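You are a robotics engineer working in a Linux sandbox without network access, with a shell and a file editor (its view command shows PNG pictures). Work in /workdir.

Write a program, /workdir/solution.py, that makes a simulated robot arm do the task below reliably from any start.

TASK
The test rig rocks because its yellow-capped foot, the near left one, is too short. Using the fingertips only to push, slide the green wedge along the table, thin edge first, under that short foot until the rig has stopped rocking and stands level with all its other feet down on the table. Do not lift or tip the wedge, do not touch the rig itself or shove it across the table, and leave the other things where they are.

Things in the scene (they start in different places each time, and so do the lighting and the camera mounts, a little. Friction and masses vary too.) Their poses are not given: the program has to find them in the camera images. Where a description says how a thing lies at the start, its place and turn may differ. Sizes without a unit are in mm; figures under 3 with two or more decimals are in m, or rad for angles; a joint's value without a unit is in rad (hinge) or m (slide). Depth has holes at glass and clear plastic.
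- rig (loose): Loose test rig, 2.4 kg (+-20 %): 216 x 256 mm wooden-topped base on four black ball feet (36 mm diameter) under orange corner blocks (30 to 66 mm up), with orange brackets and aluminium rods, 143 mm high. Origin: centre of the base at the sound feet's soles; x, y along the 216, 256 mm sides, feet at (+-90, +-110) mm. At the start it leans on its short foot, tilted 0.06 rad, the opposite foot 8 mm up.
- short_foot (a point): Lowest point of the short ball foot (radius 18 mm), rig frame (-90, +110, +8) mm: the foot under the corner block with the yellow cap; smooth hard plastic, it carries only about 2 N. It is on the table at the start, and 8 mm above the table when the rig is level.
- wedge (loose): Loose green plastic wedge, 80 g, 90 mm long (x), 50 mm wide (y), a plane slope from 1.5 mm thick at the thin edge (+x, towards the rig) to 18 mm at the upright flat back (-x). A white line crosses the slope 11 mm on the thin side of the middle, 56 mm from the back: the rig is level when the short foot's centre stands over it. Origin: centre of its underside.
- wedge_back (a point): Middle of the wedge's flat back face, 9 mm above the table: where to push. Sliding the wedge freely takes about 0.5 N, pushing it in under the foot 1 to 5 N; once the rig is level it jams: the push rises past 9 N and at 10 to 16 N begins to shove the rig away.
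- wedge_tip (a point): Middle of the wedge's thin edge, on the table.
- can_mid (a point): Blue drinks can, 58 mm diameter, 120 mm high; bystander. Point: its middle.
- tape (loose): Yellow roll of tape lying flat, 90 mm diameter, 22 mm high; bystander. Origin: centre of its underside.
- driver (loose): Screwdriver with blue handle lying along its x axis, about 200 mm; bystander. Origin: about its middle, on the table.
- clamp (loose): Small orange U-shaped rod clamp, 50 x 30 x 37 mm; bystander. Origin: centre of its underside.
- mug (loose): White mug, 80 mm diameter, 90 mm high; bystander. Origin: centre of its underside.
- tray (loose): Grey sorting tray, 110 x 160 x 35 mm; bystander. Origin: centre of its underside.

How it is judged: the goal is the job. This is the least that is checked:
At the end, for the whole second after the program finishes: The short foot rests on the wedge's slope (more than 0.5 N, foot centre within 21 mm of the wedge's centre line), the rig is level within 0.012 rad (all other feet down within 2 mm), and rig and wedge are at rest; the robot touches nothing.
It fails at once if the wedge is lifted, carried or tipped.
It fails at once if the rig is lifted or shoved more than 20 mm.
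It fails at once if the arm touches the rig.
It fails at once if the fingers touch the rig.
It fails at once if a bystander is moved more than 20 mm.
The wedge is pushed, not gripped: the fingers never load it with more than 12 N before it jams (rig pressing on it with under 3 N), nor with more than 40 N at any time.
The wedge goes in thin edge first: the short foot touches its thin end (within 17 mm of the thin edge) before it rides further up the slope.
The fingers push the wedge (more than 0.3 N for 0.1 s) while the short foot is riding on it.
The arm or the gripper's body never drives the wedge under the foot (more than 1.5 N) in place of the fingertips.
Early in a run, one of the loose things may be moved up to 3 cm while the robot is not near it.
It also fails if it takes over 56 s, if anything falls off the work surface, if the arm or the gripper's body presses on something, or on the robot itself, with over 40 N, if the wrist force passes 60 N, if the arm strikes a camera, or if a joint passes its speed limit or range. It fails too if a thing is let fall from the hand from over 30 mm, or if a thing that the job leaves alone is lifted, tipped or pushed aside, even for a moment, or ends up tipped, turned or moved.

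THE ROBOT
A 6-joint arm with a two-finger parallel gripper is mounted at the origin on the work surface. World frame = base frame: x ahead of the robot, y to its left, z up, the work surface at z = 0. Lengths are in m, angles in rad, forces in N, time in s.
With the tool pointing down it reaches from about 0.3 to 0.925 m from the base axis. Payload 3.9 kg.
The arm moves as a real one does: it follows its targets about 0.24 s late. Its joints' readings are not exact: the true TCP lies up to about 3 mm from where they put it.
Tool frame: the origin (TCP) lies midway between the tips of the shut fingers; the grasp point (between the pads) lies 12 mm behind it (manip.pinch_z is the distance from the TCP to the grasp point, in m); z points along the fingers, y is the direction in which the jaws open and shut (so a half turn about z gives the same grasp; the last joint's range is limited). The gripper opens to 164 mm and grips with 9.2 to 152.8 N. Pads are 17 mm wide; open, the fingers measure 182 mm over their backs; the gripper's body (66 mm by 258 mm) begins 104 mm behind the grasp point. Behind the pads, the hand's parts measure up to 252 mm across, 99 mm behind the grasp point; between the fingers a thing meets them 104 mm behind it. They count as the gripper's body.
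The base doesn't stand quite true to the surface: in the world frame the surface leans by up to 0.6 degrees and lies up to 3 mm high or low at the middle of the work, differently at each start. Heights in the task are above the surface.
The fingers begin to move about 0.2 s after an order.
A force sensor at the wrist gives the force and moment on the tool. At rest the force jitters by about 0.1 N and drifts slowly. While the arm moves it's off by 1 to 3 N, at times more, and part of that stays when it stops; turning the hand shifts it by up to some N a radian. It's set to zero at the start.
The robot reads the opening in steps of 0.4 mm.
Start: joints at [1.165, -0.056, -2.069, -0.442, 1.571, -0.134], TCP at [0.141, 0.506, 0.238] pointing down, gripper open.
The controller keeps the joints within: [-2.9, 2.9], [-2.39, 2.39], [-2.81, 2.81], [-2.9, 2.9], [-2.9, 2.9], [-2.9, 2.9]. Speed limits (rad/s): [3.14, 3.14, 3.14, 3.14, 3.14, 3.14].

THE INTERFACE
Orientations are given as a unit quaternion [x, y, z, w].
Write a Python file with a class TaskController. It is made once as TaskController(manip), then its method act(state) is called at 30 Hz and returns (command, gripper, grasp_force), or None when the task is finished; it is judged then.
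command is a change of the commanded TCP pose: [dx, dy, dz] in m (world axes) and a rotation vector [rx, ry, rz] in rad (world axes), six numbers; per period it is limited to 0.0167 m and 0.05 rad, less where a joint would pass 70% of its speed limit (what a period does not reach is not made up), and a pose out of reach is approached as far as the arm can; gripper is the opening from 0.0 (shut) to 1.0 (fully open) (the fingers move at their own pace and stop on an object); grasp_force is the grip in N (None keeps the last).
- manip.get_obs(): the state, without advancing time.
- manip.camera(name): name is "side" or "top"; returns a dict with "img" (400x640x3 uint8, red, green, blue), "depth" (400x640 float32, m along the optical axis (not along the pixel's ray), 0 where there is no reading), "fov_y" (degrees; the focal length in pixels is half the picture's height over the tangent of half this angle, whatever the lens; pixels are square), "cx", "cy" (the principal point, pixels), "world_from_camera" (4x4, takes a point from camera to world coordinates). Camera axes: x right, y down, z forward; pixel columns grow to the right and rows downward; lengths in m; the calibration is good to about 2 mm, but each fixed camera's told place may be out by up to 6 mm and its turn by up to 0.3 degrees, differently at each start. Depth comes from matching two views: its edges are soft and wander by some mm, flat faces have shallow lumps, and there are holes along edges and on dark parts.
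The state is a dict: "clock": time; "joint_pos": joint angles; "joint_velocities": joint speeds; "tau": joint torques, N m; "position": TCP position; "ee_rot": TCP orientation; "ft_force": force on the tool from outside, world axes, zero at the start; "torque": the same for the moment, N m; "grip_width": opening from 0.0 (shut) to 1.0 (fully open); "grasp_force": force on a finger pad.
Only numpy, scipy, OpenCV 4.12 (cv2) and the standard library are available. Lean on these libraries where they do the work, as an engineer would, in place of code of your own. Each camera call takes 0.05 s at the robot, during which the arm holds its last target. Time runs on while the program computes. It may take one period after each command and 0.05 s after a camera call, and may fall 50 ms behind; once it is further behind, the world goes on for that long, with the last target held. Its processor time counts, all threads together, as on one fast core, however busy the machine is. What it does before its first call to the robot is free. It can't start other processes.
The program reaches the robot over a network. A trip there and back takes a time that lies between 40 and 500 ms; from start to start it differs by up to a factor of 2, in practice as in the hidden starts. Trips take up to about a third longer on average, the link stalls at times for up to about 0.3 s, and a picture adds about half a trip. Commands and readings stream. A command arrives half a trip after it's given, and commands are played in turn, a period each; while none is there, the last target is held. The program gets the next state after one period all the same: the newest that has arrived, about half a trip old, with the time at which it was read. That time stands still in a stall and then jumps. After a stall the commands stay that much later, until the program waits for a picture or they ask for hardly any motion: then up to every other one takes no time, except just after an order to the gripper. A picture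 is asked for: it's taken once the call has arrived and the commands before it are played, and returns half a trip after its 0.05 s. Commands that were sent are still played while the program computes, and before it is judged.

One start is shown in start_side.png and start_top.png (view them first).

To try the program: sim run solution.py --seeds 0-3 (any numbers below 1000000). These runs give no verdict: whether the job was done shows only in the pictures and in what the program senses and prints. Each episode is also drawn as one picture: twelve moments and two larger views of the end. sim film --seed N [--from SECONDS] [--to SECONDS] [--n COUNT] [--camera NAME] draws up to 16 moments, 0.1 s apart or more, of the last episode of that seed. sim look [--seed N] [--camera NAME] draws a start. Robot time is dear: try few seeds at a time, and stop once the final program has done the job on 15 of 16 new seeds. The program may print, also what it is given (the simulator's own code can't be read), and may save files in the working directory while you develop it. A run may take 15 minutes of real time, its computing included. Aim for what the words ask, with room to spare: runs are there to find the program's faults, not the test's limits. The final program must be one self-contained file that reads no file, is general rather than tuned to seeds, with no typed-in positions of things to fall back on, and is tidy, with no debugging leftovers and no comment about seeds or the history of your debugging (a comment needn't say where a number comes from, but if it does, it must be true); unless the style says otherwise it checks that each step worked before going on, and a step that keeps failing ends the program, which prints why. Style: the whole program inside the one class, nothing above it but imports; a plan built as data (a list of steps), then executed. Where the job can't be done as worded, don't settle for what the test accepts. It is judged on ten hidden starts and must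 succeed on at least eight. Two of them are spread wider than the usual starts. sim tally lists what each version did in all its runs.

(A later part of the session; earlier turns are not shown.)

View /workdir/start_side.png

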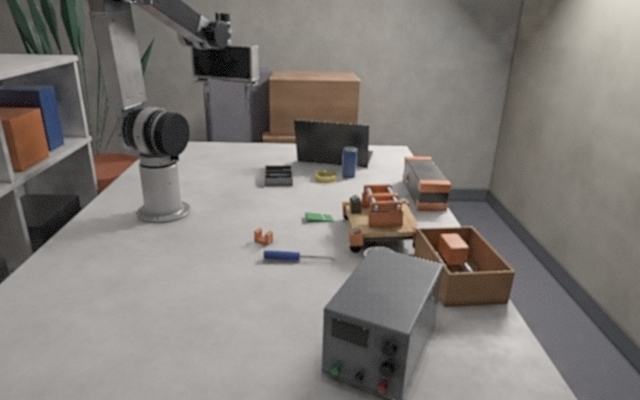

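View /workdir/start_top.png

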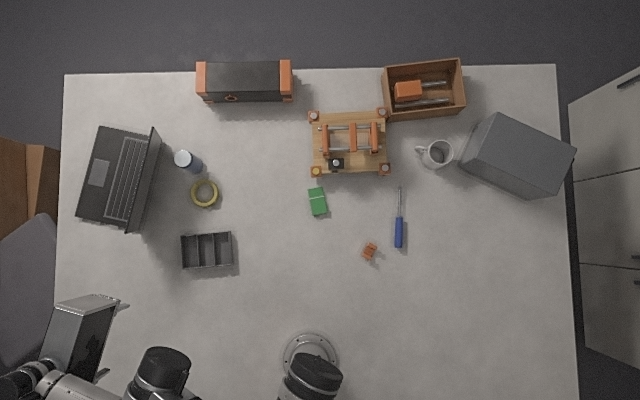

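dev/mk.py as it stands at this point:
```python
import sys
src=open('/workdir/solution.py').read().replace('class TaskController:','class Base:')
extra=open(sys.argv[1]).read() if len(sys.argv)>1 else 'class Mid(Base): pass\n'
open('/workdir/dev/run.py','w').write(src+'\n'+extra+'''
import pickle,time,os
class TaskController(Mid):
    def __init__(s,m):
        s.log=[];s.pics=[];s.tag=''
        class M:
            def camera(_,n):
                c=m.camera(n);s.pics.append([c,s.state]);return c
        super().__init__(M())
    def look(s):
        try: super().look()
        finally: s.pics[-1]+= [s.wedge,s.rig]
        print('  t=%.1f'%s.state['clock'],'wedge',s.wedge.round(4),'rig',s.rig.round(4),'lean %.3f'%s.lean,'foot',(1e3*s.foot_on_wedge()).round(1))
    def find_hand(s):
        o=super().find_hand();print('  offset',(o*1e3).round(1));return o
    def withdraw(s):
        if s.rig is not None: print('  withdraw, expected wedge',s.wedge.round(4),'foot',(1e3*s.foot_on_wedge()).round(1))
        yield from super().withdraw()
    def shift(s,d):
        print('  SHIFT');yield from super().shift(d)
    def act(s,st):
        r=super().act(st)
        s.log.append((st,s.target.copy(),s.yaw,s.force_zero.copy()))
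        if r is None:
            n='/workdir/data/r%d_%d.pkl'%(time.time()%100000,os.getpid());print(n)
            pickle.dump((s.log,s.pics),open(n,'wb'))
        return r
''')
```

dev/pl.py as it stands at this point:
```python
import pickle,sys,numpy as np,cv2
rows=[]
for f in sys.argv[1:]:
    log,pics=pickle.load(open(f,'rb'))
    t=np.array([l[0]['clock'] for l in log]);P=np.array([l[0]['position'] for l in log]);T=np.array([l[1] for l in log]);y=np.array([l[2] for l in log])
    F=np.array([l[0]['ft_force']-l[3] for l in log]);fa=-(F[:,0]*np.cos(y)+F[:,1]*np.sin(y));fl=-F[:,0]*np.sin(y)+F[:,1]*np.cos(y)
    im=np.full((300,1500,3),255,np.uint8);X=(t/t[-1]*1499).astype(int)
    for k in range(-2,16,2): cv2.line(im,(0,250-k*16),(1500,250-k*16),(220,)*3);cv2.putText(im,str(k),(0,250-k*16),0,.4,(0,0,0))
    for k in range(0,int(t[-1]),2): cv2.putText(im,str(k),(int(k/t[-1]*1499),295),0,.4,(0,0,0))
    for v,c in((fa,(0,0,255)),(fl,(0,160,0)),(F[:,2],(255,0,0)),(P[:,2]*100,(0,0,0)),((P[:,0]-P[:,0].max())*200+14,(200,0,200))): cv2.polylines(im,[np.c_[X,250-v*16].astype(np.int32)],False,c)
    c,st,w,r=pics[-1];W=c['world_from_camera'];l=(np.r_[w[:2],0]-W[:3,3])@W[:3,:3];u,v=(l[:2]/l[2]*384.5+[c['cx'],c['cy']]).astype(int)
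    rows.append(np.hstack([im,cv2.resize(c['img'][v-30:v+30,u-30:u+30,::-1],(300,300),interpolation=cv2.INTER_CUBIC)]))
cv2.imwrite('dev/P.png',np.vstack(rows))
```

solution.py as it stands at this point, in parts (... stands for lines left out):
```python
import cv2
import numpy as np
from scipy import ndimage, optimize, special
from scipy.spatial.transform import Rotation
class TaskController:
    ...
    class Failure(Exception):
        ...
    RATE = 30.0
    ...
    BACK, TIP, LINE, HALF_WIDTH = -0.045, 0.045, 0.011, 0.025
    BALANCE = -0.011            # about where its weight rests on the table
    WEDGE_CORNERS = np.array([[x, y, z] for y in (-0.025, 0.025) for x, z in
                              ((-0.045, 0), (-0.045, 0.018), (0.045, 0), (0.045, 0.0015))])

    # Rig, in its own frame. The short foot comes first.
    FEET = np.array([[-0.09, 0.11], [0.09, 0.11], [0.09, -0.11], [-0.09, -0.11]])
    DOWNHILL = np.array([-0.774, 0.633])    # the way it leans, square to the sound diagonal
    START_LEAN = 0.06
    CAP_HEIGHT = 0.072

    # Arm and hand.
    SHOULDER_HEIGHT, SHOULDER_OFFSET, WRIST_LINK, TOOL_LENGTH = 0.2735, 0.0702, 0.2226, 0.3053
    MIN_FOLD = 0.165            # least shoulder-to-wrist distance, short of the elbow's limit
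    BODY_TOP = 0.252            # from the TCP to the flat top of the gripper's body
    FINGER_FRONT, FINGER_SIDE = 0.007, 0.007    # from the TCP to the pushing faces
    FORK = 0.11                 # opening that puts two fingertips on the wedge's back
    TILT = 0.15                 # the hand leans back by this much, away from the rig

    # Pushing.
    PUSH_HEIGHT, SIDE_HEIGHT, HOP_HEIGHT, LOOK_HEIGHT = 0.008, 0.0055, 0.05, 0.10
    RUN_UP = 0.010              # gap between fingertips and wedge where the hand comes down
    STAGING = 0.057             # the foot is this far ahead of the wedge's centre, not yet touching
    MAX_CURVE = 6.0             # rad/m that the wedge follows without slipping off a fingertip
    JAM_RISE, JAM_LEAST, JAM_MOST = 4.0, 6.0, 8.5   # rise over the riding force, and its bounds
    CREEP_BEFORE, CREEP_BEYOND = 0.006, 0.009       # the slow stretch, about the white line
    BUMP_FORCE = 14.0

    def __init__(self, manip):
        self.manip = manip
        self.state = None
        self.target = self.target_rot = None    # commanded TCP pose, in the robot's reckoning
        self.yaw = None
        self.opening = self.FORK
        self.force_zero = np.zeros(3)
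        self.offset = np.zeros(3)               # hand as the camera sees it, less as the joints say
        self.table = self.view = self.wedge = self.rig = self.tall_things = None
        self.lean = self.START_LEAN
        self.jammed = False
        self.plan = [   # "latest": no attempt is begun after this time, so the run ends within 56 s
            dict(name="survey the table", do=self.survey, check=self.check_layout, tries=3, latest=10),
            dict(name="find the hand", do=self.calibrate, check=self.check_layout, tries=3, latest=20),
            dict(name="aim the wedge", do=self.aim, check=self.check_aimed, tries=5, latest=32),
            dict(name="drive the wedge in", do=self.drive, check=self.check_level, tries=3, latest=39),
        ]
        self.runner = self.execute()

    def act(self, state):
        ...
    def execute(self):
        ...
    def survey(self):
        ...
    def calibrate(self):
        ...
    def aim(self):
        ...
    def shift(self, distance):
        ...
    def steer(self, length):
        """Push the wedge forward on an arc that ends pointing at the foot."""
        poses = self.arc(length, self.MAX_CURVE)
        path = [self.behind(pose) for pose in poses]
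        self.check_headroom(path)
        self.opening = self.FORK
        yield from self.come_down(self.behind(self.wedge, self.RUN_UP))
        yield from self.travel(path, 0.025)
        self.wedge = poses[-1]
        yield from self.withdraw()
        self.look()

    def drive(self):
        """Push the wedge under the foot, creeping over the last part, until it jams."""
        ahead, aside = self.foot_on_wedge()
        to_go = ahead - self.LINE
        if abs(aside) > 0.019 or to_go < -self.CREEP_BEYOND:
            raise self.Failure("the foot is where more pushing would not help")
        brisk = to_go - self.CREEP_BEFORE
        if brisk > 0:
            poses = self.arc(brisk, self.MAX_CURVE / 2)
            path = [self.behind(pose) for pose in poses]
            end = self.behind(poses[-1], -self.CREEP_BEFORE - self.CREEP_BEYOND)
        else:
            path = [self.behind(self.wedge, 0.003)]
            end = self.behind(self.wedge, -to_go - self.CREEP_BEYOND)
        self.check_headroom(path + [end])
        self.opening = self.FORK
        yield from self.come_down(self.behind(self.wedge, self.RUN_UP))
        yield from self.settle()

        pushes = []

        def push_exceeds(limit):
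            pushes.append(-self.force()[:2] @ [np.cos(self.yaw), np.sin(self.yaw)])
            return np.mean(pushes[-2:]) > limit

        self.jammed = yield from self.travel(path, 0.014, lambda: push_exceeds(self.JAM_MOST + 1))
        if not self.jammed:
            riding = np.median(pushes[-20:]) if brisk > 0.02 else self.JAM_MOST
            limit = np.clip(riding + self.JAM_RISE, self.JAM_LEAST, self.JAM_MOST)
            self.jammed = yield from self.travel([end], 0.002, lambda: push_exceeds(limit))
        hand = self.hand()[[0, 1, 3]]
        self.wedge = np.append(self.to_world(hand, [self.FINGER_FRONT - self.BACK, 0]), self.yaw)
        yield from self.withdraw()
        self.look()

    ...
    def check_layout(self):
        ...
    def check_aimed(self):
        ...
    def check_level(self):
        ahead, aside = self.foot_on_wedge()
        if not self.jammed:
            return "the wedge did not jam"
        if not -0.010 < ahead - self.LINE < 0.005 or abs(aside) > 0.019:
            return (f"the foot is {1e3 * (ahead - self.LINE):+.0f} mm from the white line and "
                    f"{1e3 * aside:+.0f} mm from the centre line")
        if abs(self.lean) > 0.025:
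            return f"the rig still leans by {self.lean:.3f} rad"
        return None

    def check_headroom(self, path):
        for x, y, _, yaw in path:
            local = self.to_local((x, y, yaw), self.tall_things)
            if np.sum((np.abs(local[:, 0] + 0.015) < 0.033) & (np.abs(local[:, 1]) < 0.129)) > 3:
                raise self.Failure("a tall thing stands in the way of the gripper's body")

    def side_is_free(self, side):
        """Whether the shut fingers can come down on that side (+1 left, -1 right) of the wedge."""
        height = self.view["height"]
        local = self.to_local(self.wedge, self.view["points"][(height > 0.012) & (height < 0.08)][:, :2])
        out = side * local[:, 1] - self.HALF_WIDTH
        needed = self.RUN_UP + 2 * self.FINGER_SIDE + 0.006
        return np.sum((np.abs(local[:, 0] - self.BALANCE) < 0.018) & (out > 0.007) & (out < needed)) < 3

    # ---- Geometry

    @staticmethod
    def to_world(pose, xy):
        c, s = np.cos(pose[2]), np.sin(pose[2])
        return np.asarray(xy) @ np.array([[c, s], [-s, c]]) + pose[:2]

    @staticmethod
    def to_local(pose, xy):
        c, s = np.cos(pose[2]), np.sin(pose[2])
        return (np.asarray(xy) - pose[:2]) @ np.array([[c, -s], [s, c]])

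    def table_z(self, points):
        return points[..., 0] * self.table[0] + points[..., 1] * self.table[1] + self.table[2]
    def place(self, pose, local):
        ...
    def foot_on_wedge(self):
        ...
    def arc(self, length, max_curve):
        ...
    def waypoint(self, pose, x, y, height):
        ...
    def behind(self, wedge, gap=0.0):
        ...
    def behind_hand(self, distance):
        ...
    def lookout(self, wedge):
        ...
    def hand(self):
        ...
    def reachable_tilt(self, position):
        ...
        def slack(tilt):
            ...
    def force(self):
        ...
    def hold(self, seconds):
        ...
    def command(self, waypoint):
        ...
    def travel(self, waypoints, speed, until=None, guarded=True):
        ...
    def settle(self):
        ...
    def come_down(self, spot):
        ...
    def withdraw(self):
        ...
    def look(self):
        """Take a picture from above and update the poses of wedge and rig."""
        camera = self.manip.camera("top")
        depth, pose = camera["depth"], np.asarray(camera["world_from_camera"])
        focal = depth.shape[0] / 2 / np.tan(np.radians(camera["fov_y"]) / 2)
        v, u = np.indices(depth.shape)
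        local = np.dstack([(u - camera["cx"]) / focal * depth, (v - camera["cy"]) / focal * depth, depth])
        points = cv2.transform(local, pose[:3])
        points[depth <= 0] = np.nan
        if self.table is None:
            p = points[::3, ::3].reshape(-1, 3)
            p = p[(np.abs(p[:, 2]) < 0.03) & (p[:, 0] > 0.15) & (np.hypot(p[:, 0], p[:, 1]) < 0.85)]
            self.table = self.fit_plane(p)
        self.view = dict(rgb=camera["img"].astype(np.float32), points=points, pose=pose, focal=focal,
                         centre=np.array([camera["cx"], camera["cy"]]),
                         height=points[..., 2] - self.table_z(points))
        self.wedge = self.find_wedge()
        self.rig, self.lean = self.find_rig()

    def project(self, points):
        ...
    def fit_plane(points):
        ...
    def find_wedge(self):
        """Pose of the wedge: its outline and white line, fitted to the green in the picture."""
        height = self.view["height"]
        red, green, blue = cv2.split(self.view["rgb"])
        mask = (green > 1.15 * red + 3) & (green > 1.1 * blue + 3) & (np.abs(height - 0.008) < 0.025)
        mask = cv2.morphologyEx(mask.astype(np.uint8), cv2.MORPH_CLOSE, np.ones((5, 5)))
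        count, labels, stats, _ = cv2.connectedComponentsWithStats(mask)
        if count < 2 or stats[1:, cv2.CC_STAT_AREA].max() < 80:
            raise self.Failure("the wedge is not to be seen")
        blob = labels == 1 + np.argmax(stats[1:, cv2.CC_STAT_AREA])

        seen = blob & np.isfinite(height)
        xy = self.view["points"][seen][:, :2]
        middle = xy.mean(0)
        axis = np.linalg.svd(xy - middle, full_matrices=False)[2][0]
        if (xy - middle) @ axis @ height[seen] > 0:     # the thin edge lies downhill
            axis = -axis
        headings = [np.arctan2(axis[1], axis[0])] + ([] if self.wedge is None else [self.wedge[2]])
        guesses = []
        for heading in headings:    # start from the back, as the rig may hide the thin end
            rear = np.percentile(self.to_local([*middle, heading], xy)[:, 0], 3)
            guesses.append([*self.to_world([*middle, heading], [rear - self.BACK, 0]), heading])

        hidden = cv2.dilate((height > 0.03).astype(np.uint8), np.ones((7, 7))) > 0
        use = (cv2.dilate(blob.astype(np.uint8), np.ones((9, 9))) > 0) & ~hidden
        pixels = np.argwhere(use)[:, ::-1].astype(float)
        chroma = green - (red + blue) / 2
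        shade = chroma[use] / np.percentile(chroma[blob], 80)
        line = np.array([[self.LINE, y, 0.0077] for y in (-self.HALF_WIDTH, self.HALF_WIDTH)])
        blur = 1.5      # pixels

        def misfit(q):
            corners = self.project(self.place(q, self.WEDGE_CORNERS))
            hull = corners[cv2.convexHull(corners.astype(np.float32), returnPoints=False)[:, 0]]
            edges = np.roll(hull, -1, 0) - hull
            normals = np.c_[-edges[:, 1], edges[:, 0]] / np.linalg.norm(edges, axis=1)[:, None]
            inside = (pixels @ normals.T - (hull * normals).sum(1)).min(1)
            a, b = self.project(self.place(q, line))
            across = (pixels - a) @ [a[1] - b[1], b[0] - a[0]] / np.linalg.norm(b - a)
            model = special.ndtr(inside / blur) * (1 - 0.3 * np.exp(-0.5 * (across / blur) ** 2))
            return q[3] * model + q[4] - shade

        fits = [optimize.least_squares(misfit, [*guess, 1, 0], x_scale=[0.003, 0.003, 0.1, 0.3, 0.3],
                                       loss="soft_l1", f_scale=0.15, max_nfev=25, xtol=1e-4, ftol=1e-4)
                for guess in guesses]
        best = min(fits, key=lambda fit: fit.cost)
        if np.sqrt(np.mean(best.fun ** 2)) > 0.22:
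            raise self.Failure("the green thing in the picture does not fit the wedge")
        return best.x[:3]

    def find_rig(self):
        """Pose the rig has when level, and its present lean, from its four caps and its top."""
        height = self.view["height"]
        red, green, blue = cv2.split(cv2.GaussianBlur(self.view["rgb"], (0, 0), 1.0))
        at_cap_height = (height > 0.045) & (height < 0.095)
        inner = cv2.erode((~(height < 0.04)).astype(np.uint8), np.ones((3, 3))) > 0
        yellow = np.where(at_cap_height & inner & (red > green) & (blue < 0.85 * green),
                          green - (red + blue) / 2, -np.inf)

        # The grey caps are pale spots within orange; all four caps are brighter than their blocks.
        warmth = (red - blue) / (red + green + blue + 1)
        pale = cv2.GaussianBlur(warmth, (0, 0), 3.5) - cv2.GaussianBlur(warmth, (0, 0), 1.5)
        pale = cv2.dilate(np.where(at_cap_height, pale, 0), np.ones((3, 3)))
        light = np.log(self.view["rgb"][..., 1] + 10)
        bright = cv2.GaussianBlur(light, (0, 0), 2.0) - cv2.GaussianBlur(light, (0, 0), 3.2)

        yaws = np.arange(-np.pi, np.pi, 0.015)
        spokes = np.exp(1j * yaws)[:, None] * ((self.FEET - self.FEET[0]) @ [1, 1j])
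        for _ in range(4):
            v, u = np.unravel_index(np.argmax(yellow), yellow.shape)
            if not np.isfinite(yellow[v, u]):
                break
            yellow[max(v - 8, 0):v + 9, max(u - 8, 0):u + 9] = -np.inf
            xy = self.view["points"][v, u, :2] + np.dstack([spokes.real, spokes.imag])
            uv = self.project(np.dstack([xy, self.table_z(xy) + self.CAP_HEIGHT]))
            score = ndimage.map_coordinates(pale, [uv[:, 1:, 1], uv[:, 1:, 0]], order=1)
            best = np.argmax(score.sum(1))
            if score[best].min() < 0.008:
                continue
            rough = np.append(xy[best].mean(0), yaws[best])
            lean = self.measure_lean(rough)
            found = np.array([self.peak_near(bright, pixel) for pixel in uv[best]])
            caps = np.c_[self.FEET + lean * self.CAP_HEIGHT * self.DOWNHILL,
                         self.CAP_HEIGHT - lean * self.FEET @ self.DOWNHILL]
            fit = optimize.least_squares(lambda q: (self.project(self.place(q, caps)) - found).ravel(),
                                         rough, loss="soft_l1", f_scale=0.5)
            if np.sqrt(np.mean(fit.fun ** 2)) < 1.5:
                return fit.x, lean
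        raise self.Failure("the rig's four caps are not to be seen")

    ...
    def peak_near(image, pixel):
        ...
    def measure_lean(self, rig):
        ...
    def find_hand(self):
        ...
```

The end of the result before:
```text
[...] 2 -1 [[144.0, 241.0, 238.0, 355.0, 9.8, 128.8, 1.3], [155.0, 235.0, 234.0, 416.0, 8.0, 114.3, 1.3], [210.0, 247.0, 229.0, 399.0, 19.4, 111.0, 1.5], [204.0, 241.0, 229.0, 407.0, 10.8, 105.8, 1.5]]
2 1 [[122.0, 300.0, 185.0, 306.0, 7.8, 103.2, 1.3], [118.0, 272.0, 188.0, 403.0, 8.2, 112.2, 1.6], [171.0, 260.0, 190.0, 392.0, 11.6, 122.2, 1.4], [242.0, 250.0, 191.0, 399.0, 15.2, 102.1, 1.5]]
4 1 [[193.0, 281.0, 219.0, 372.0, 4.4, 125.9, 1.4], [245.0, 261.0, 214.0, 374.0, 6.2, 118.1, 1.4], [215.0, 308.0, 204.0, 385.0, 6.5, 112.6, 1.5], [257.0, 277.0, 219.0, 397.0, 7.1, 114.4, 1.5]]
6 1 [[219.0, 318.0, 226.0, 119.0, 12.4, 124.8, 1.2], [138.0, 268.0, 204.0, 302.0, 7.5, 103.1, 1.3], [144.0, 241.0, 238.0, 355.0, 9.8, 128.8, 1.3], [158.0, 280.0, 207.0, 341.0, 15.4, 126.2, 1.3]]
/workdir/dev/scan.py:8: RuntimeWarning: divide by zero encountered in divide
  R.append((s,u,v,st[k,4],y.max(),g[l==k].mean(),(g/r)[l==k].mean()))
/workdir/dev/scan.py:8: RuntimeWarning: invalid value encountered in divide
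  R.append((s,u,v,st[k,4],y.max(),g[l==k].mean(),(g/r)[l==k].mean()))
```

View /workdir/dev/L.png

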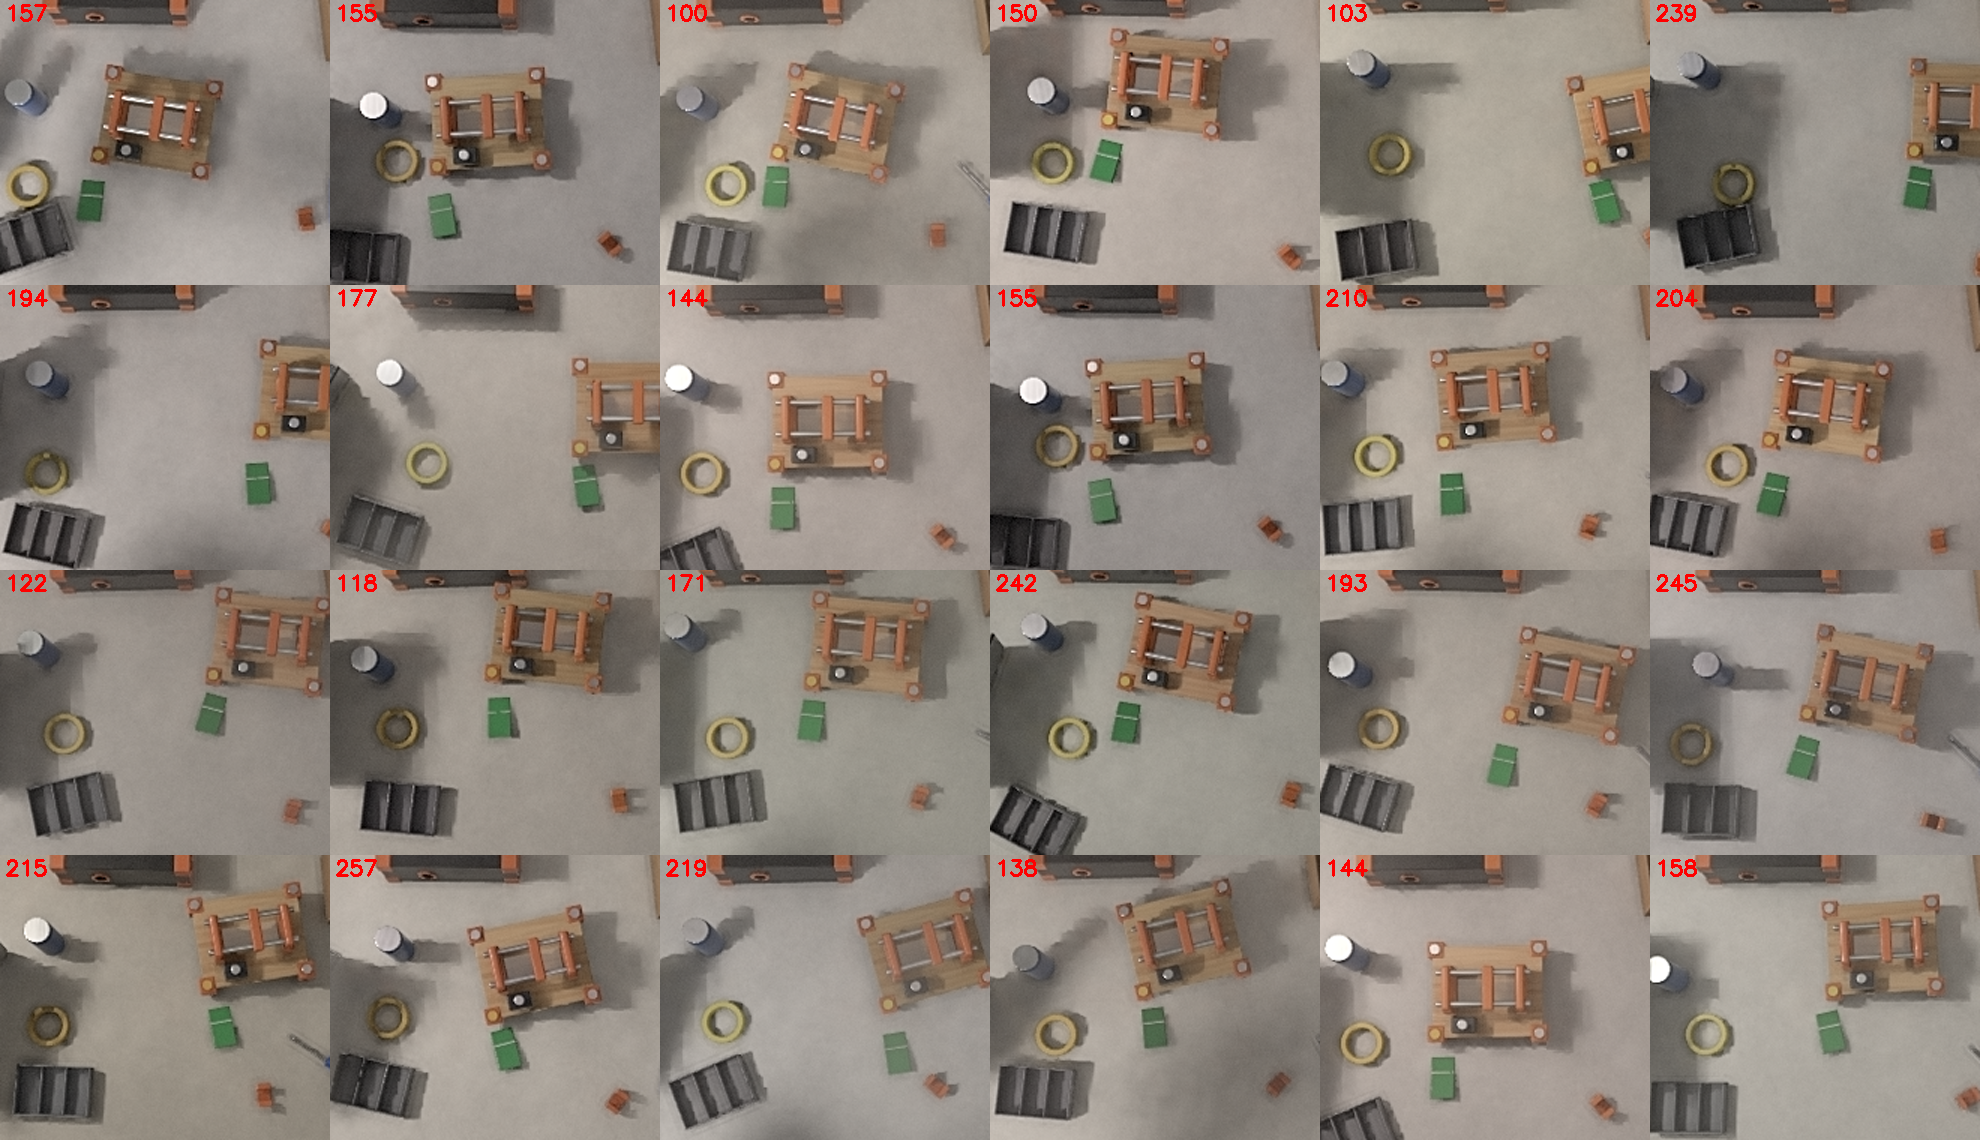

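```bash
cd /workdir; python3 - <<'E'
s=open('solution.py').read()
def rep(a,b,n=1):
    global s
    assert s.count(a)==n,(a,s.count(a)); s=s.replace(a,b)
def span(a,b,new):
    global s
    i=s.index(a);j=s.index(b,i);s=s[:i]+new+s[j:]
rep("    START_LEAN = 0.06\n","")
rep("""        self.table = self.view = self.wedge = self.rig = self.tall_things = None
        self.lean = self.START_LEAN
""","""        self.table = self.view = self.tall_things = None
        self.wedge = self.rig = self.lean = None
""")
rep("abs(self.lean) > 0.025","abs(self.lean) > 0.03")
span('''        self.view = dict(rgb''','''        self.wedge = self.find_wedge()''','''        height = points[..., 2] - self.table_z(points)
        tint = camera["img"][::4, ::4][np.abs(height[::4, ::4]) < 0.004].mean(0)
        rgb = (camera["img"] * (tint.mean() / tint)).astype(np.float32)     # the table made grey
        self.view = dict(rgb=rgb, points=points, height=height, pose=pose, focal=focal,
                         centre=np.array([camera["cx"], camera["cy"]]))
''')
span('''        mask = (green > 1.15''','''        mask = cv2.morphologyEx''','''        greenness = np.where(np.abs(height - 0.008) < 0.025, green - np.maximum(red, blue), 0)
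        mask = greenness > max(4.0, 0.4 * cv2.blur(greenness, (5, 5)).max())
''')
rep("(red > green) & (blue < 0.85 * green)","(red > 0.95 * green) & (blue < 0.9 * green)")
span('''        for _ in range(4):
            v, u''','''    @staticmethod
    def peak_near''','''        options = []
        for _ in range(6):      # try the yellowest spots as the short foot's cap, at every yaw
            v, u = np.unravel_index(np.argmax(yellow), yellow.shape)
            if not np.isfinite(yellow[v, u]):
                break
            yellow[max(v - 8, 0):v + 9, max(u - 8, 0):u + 9] = -np.inf
            xy = self.view["points"][v, u, :2] + np.dstack([spokes.real, spokes.imag])
            uv = self.project(np.dstack([xy, self.table_z(xy) + self.CAP_HEIGHT]))
            score = ndimage.map_coordinates(pale, [uv[:, 1:, 1], uv[:, 1:, 0]], order=1).min(1)
            best = np.argmax(score)
            options.append((score[best], np.append(xy[best].mean(0), yaws[best]), uv[best]))
        score, rough, pixels = max(options, key=lambda option: option[0], default=(0, None, None))
        if score < 0.006:
            raise self.Failure("the rig's four caps are not to be seen")

        lean = self.measure_lean(rough)
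        found = np.array([self.peak_near(bright, pixel) for pixel in pixels])
        caps = np.c_[self.FEET + lean * self.CAP_HEIGHT * self.DOWNHILL,
                     self.CAP_HEIGHT - lean * self.FEET @ self.DOWNHILL]
        fit = optimize.least_squares(lambda q: (self.project(self.place(q, caps)) - found).ravel(),
                                     rough, loss="soft_l1", f_scale=0.5)
        if np.sqrt(np.mean(fit.fun ** 2)) > 1.5:
            raise self.Failure("the caps in the picture do not fit the rig")
        return fit.x, lean

''')
span("    def side_is_free","    # ---- Geometry",'''    def is_free(self, x_range, y_range):
        """Whether no low thing lies in that rectangle of the wedge's frame."""
        height = self.view["height"]
        arm_edge = cv2.dilate((height > 0.1).astype(np.uint8), np.ones((9, 9))) > 0
        low = (height > 0.012) & ~arm_edge
        x, y = self.to_local(self.wedge, self.view["points"][low][:, :2]).T
        inside = (x > min(x_range)) & (x < max(x_range)) & (y > min(y_range)) & (y < max(y_range))
        return inside.sum() < 4

    def side_is_free(self, side):
        """Whether the shut fingers can come down on that side (+1 left, -1 right) of the wedge."""
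        width = self.RUN_UP + 2 * self.FINGER_SIDE + 0.006
        return self.is_free((self.BALANCE - 0.018, self.BALANCE + 0.018),
                            (side * (self.HALF_WIDTH + 0.007), side * (self.HALF_WIDTH + width)))

    def landing(self):
        """Waypoint behind the wedge where the fingers can come down clear of other things."""
        for gap in (self.RUN_UP, self.RUN_UP / 2):
            rear = self.BACK - gap - 2 * self.FINGER_FRONT - 0.006
            if self.is_free((rear, self.BACK - 0.007), (-0.02, 0.02)):
                return self.behind(self.wedge, gap)
        raise self.Failure("there is no room for the fingers behind the wedge")

''')
rep("self.come_down(self.behind(self.wedge, self.RUN_UP))","self.come_down(self.landing())",2)
open('solution.py','w').write(s)
E
cat > dev/off2.py <<'E'
import pickle,sys,glob,numpy as np,time
sys.path.insert(0,'/workdir')
from solution import TaskController as T
np.set_printoptions(precision=1,suppress=True,linewidth=200)
for f in sorted(glob.glob('data/r*')):
    log,pics=pickle.load(open(f,'rb'))
    class M:
        def camera(s,n): return s.c
    m=M();t=T(m);o=[]
    for c,st,w,r in pics:
        m.c=c;t0=time.time();t.look();dt=time.time()-t0;t.landing();o.append(np.r_[np.abs(t.wedge-w).max(),np.abs(t.rig-r).max()]*1e3)
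    print(f,np.max(o,0),round(dt,2))
E
python3 dev/off2.py; python3 dev/mk.py; for s in 219 157 103 144; do sim run dev/run.py --seeds $s > dev/o$s.txt & done; wait; cat dev/o{219,157,103,144}.txt
```

```text
data/r15169_4545.pkl [6.8 0.1] 0.07
data/r15171_4544.pkl [17.3  0. ] 0.07
data/r15330_6547.pkl [3.5 0. ] 0.07
data/r15331_6545.pkl [1.  0.1] 0.07
data/r15332_6546.pkl [1.9 0. ] 0.08
data/r15384_9143.pkl [7.9 0.6] 0.08
data/r15427_10094.pkl [4.1 0.2] 0.09
data/r15463_11291.pkl [6.1 0. ] 0.05
seed 219: ran (24.84 s, 0.11 s of it while the program computed)
  peaks (forces smoothed over 0.04 s; joint_speed as a share of its limit): {'wrist_N': 8.39, 'joint_speed': 0.29}
  printed:
      t=0.0 wedge [ 0.4627 -0.0392  0.1343] rig [ 0.6809 -0.1087  0.2459] lean 0.055 foot [105.3   1.2]
      t=4.9 wedge [ 0.4627 -0.0392  0.1345] rig [ 0.6811 -0.1089  0.247 ] lean 0.055 foot [105.3   0.9]
      offset [-3.   2.7 -4.5]
      withdraw, expected wedge [ 0.5105 -0.0324  0.1441] foot [57. -0.]
      t=11.4 wedge [ 0.5106 -0.0321  0.1481] rig [ 0.6811 -0.1091  0.2486] lean 0.064 foot [56.7 -1. ]
      withdraw, expected wedge [ 0.5561 -0.026   0.128 ] foot [10.8  0. ]
      t=22.8 wedge [ 0.5573 -0.0254  0.1417] rig [ 0.6813 -0.1092  0.2455] lean 0.005 foot [10.  -0.4]
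    Done: rig leans 0.005 rad; foot -1.0 mm from the white line and -0.4 mm from the centre line.
    /workdir/data/r15892_20476.pkl
seed 219 drawn, picture: /workdir/pics/film_17_219.png
1 run
seed 157: ran (46.71 s)
  peaks (forces smoothed over 0.04 s; joint_speed as a share of its limit): {'wrist_N': 7.66, 'joint_speed': 0.29}
  printed:
      t=0.0 wedge [ 0.4554  0.2523 -0.0828] rig [ 0.6244  0.0996 -0.1539] lean 0.055 foot [ 99.1 -22.2]
      t=3.7 wedge [ 0.4549  0.2526 -0.0834] rig [ 0.6243  0.0994 -0.1554] lean 0.058 foot [ 99.7 -22.5]
      offset [-1.1 -7.5  0.4]
      withdraw, expected wedge [ 0.4961  0.2411 -0.3348] foot [59.4  0.4]
      t=10.1 wedge [ 0.4942  0.2408 -0.3141] rig [ 0.6245  0.0994 -0.1537] lean 0.059 foot [61.2 -0. ]
      withdraw, expected wedge [ 0.5452  0.2242 -0.3146] foot [7.5 0. ]
      withdraw, expected wedge [ 0.5459  0.226  -0.2706] foot [ 7.4 -2.3]
    drive the wedge in: too little of the rig's top is to be seen
      t=24.5 wedge [ 0.5456  0.2257 -0.2867] rig [ 0.6248  0.0994 -0.152 ] lean -0.000 foot [ 7.8 -1.8]
      withdraw, expected wedge [ 0.5511  0.2241 -0.2867] foot [ 2.  -1.8]
      withdraw, expected wedge [ 0.5508  0.2275 -0.2272] foot [ 2.9 -5.2]
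    drive the wedge in: the rig's four caps are not to be seen
      t=35.2 wedge [ 0.5505  0.2268 -0.2588] rig [ 0.6273  0.1002 -0.1681] lean -0.002 foot [ 7.1 -1.4]
      withdraw, expected wedge [ 0.5554  0.2255 -0.2588] foot [ 2.  -1.4]
      t=44.6 wedge [ 0.5553  0.2278 -0.2302] rig [ 0.6301  0.1013 -0.1891] lean 0.003 foot [7.2 0.1]
    drive the wedge in: the wedge did not jam
    Stopped: could not drive the wedge in (the wedge did not jam).
    /workdir/data/r15917_20487.pkl
seed 157 drawn, picture: /workdir/pics/film_19_157.png
1 run
seed 103: ran (25.82 s, 0.07 s of it while the program computed)
  peaks (forces smoothed over 0.04 s; joint_speed as a share of its limit): {'wrist_N': 8.73, 'joint_speed': 0.36}
  printed:
      t=0.0 wedge [ 0.4276 -0.1552  0.245 ] rig [ 0.6106 -0.2177  0.1799] lean 0.055 foot [79.7 10.7]
      t=5.5 wedge [ 0.4275 -0.1552  0.245 ] rig [ 0.6102 -0.2175  0.1806] lean 0.052 foot [79.4 10.9]
      offset [ 1.  11.5 -2.2]
      withdraw, expected wedge [ 0.4484 -0.147   0.3792] foot [57.7  0.2]
      t=11.2 wedge [ 0.4479 -0.1471  0.3834] rig [ 0.61   -0.2178  0.1834] lean 0.056 foot [57.6 -0.5]
      withdraw, expected wedge [ 0.493  -0.1293  0.3735] foot [9.1 0. ]
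      t=23.7 wedge [ 0.4924 -0.1291  0.3604] rig [ 0.6102 -0.218   0.1819] lean 0.002 foot [ 9.9 -0.5]
    Done: rig leans 0.002 rad; foot -1.1 mm from the white line and -0.5 mm from the centre line.
    /workdir/data/r15897_20478.pkl
seed 103 drawn, picture: /workdir/pics/film_16_103.png
1 run
seed 144: ran (24.93 s)
  peaks (forces smoothed over 0.04 s; joint_speed as a share of its limit): {'wrist_N': 8.67, 'joint_speed': 0.29}
  printed:
      t=0.0 wedge [ 0.4149  0.186  -0.0074] rig [ 0.5988  0.0786 -0.0084] lean 0.062 foot [94.9  4.1]
      t=3.7 wedge [ 0.4149  0.1859 -0.0068] rig [ 0.5988  0.0785 -0.0079] lean 0.061 foot [94.8  3.9]
      offset [-8.5 -3.5  2.6]
      withdraw, expected wedge [0.4526 0.187  0.0382] foot [57.1 -0. ]
      t=9.8 wedge [0.4501 0.1869 0.0535] rig [ 0.5984  0.0785 -0.0058] lean 0.061 foot [59.  -1.1]
      withdraw, expected wedge [0.5011 0.1888 0.0311] foot [7.9 0. ]
      t=22.9 wedge [0.499  0.192  0.0692] rig [ 0.5984  0.0786 -0.0061] lean 0.004 foot [ 9.9 -3.5]
    Done: rig leans 0.004 rad; foot -1.1 mm from the white line and -3.5 mm from the centre line.
    /workdir/data/r15897_20484.pkl
seed 144 drawn, picture: /workdir/pics/film_18_144.png
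1 run
```

```bash
cd /workdir; python3 dev/pl.py data/r15917* data/r15892* data/r15897*; python3 -c "
import pickle,glob,cv2,numpy as np
log,pics=pickle.load(open(glob.glob('data/r15917*')[0],'rb'))
L=[cv2.resize(p[0]['img'][110:330,110:330,::-1],None,fx=2,fy=2,interpolation=cv2.INTER_CUBIC) for p in pics]
print(len(L));cv2.imwrite('dev/E.png',np.vstack([np.hstack(L[:4]),np.hstack(L[4:8])]))"
```

View /workdir/dev/P.png

View /workdir/dev/E.png

```text
8
```

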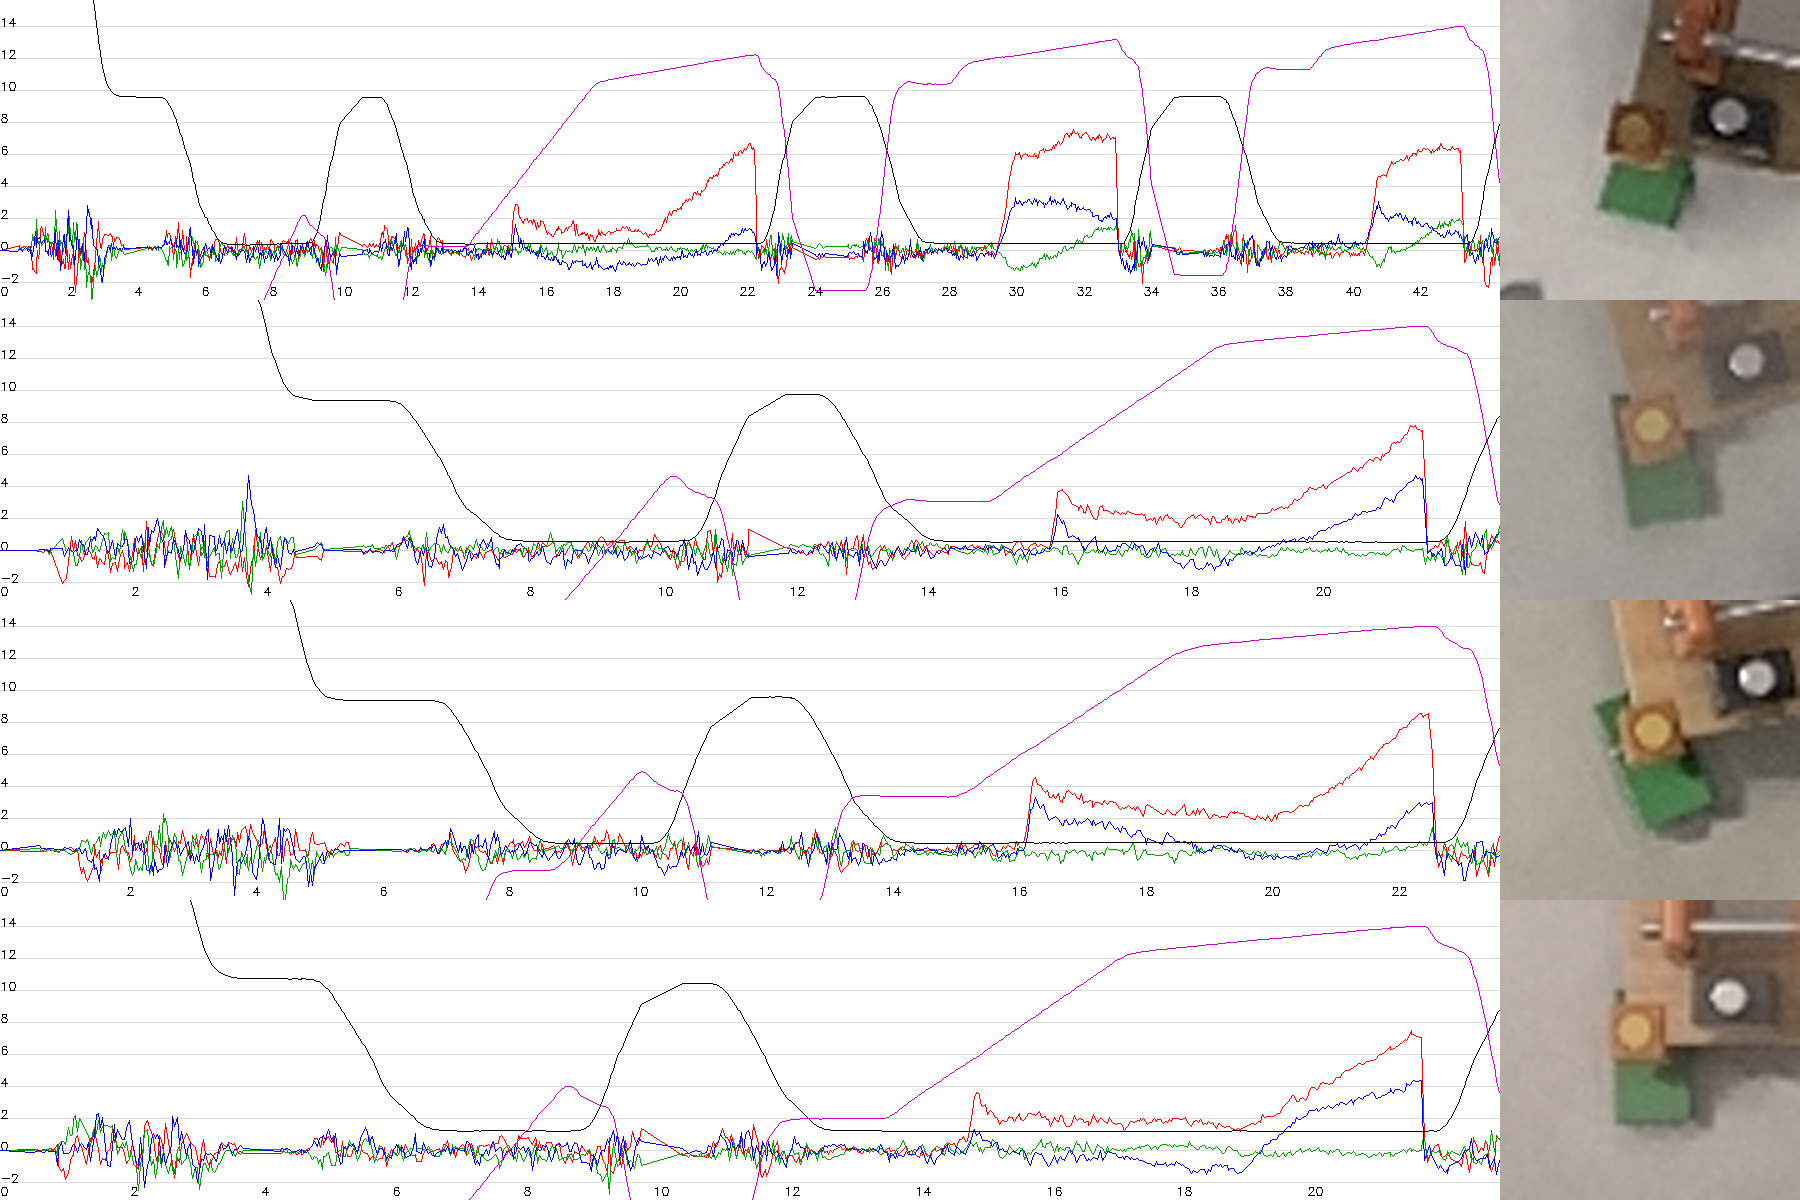

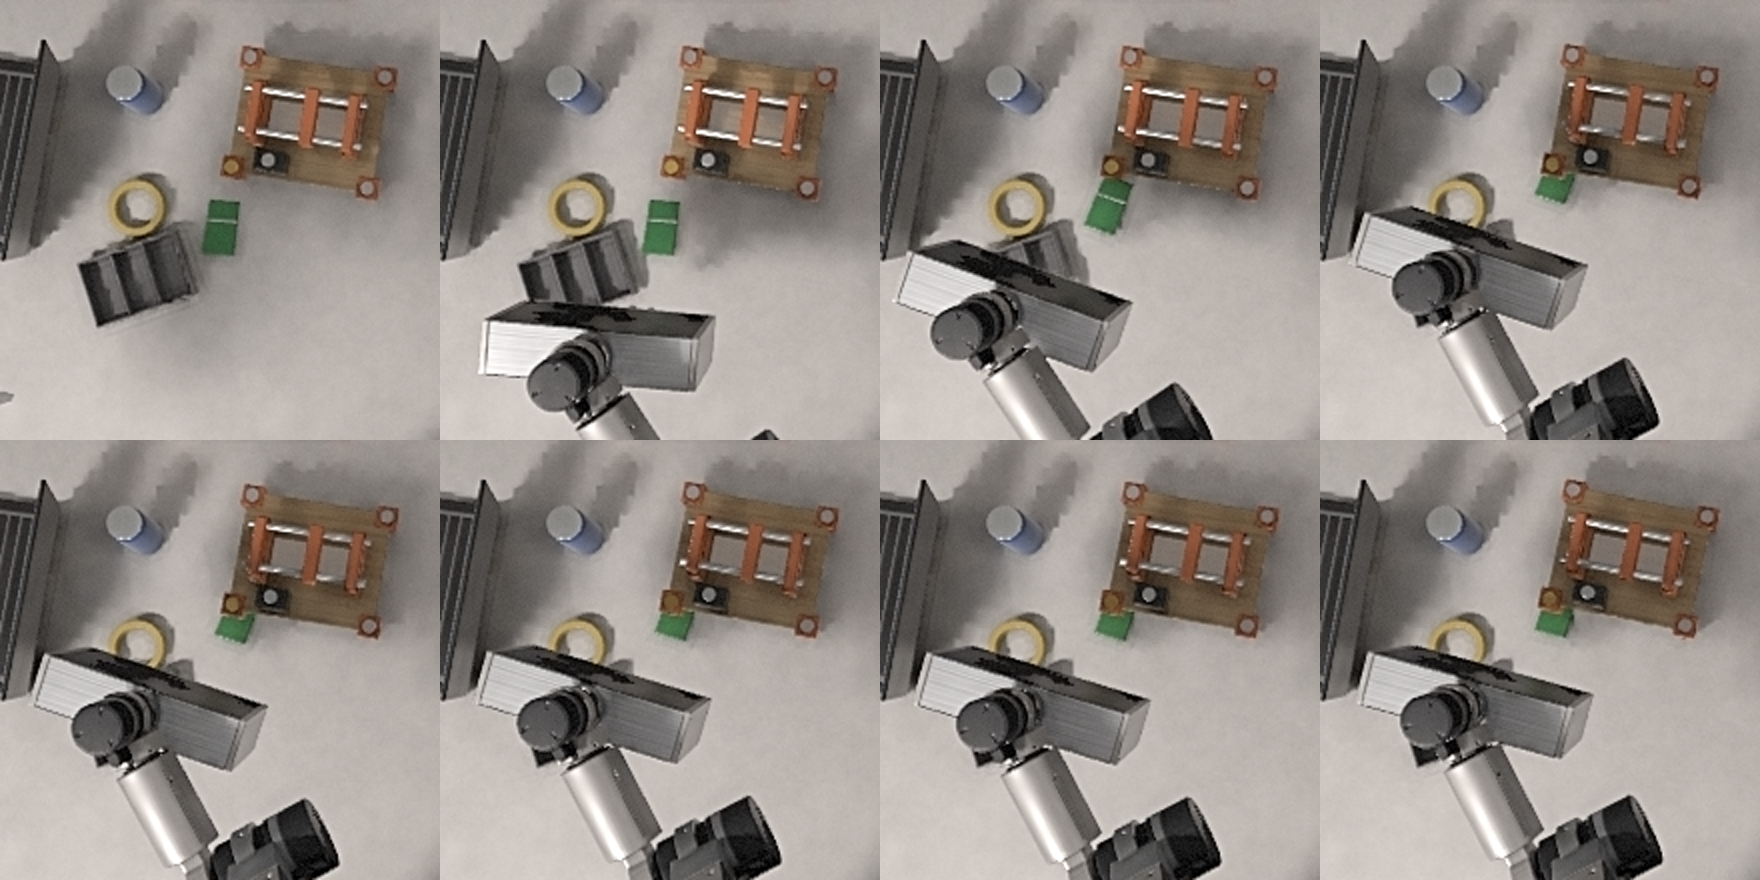

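```bash
cd /workdir; python3 - <<'E'
s=open('solution.py').read()
def rep(a,b,n=1):
    global s
    assert s.count(a)==n,(a,s.count(a)); s=s.replace(a,b)
def span(a,b,new):
    global s
    i=s.index(a);j=s.index(b,i);s=s[:i]+new+s[j:]
span('''        at_cap_height = ''','''        lean = self.measure_lean(rough)''','''        at_cap_height = (height > 0.045) & (height < 0.095)

        def spots(image, inner, outer):
            return cv2.GaussianBlur(image, (0, 0), inner) - cv2.GaussianBlur(image, (0, 0), outer)

        def widened(image):
            return cv2.dilate(np.where(at_cap_height, image, -0.02), np.ones((3, 3)))

        # Against their orange blocks, three caps are paler, one is yellower, and all are brighter.
        total = red + green + blue + 1
        pale = widened(spots((blue - red) / total, 1.5, 3.5))
        yellow = widened(spots((2 * green - red - blue) / total, 1.5, 3.5))
        bright = spots(np.log(self.view["rgb"][..., 1] + 10), 2.0, 3.2)

        yaws = np.arange(-np.pi, np.pi, 0.015)
        spokes = np.exp(1j * yaws)[:, None] * ((self.FEET - self.FEET[2]) @ [1, 1j])
        untried = np.where(at_cap_height, cv2.blur(pale, (3, 3)), -1)
        options = []
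        for _ in range(25):     # try the palest spots as the cap opposite the short foot, at every yaw
            v, u = np.unravel_index(np.argmax(untried), untried.shape)
            if untried[v, u] <= 0:
                break
            untried[max(v - 5, 0):v + 6, max(u - 5, 0):u + 6] = -1
            xy = self.view["points"][v, u, :2] + np.dstack([spokes.real, spokes.imag])
            uv = self.project(np.dstack([xy, self.table_z(xy) + self.CAP_HEIGHT]))
            score = np.min([ndimage.map_coordinates(image, uv[:, cap, ::-1].T, order=1)
                            for cap, image in enumerate((yellow, pale, pale, pale))], axis=0)
            best = np.argmax(score)
            options.append((score[best], np.append(xy[best].mean(0), yaws[best]), uv[best]))
        score, rough, pixels = max(options, key=lambda option: option[0], default=(0, None, None))
        if score < 0.008:
            raise self.Failure("the rig's four caps are not to be seen")

''')
rep("JAM_RISE, JAM_LEAST, JAM_MOST = 4.0, 6.0, 8.5 ","JAM_RISE, JAM_LEAST, JAM_MOST = 2.8, 4.5, 8.0 ")
rep("        self.jammed = False\n","        self.riding = 3.0                       # push needed with the foot on the slope, until measured\n        self.jammed = False\n")
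rep('''            riding = np.median(pushes[-20:]) if brisk > 0.02 else self.JAM_MOST
            limit = np.clip(riding + self''','''            if brisk > 0.02:
                self.riding = np.median(pushes[-30:])
            limit = np.clip(self.riding + self''')
rep("np.mean(pushes[-2:]) > limit","np.mean(pushes[-3:]) > limit")
rep("push_exceeds(self.JAM_MOST + 1)","push_exceeds(self.JAM_MOST)")
rep('''        """Push the wedge under the foot, creeping over the last part, until it jams."""
''','''        """Push the wedge under the foot, creeping over the last part, until it jams."""
        if self.check_level() is None:
            return
''')
rep("abs(aside) > 0.019 or to_go < -self.CREEP_BEYOND","abs(aside) > 0.019 or to_go < -0.002")
rep("CREEP_BEYOND = 0.006, 0.009","CREEP_BEYOND = 0.007, 0.007")
rep('''        if not self.jammed:
            return "the wedge did not jam"''','''        if not self.jammed and ahead > self.LINE - 0.002:
            return "the wedge has not jammed"''')
open('solution.py','w').write(s)
E
sed 's/        if score < 0.008:/        self.sc=sorted([o[0] for o in options])[::-1][:2]+[int(np.argmax([o[0] for o in options]))]\n&/' solution.py > dev/sol_dbg.py
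cat > dev/off2.py <<'E'
import pickle,sys,glob,numpy as np,time
from sol_dbg import TaskController as T
np.set_printoptions(precision=3,suppress=True,linewidth=200)
for f in sorted(glob.glob('data/r*')):
    log,pics=pickle.load(open(f,'rb'))
    class M:
        def camera(s,n): return s.c
    m=M();t=T(m);o=[];S=[]
    for c,st,w,r in pics:
        m.c=c;t0=time.time();t.look();dt=time.time()-t0;o.append(np.r_[np.abs(t.wedge-w).max(),np.abs(t.rig-r).max()]*1e3);S.append(t.sc)
    S=np.array(S)
    print(f,np.max(o,0),round(dt,2),'best min %.3f runner-up max %.3f rank %d'%(S[:,0].min(),S[:,1].max(),S[:,2].max()))
E
python3 dev/off2.py
```

```text
data/r15169_4545.pkl [6.757 1.338] 0.09 best min 0.025 runner-up max 0.009 rank 16
data/r15171_4544.pkl [17.35  0.41] 0.09 best min 0.021 runner-up max -0.001 rank 18
data/r15330_6547.pkl [3.451 0.342] 0.1 best min 0.023 runner-up max 0.002 rank 10
data/r15331_6545.pkl [0.952 0.226] 0.09 best min 0.015 runner-up max 0.007 rank 8
data/r15332_6546.pkl [1.92 0.09] 0.07 best min 0.028 runner-up max -0.020 rank 2
data/r15384_9143.pkl [7.893 0.554] 0.06 best min 0.028 runner-up max -0.020 rank 0
Traceback (most recent call last):
  File "/workdir/dev/off2.py", line 10, in <module>
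    m.c=c;t0=time.time();t.look();dt=time.time()-t0;o.append(np.r_[np.abs(t.wedge-w).max(),np.abs(t.rig-r).max()]*1e3);S.append(t.sc)
                         ~~~~~~^^
  File "/workdir/dev/sol_dbg.py", line 419, in look
    self.rig, self.lean = self.find_rig()
                          ~~~~~~~~~~~~~^^
  File "/workdir/dev/sol_dbg.py", line 531, in find_rig
    raise self.Failure("the caps in the picture do not fit the rig")
sol_dbg.TaskController.Failure: the caps in the picture do not fit the rig
```

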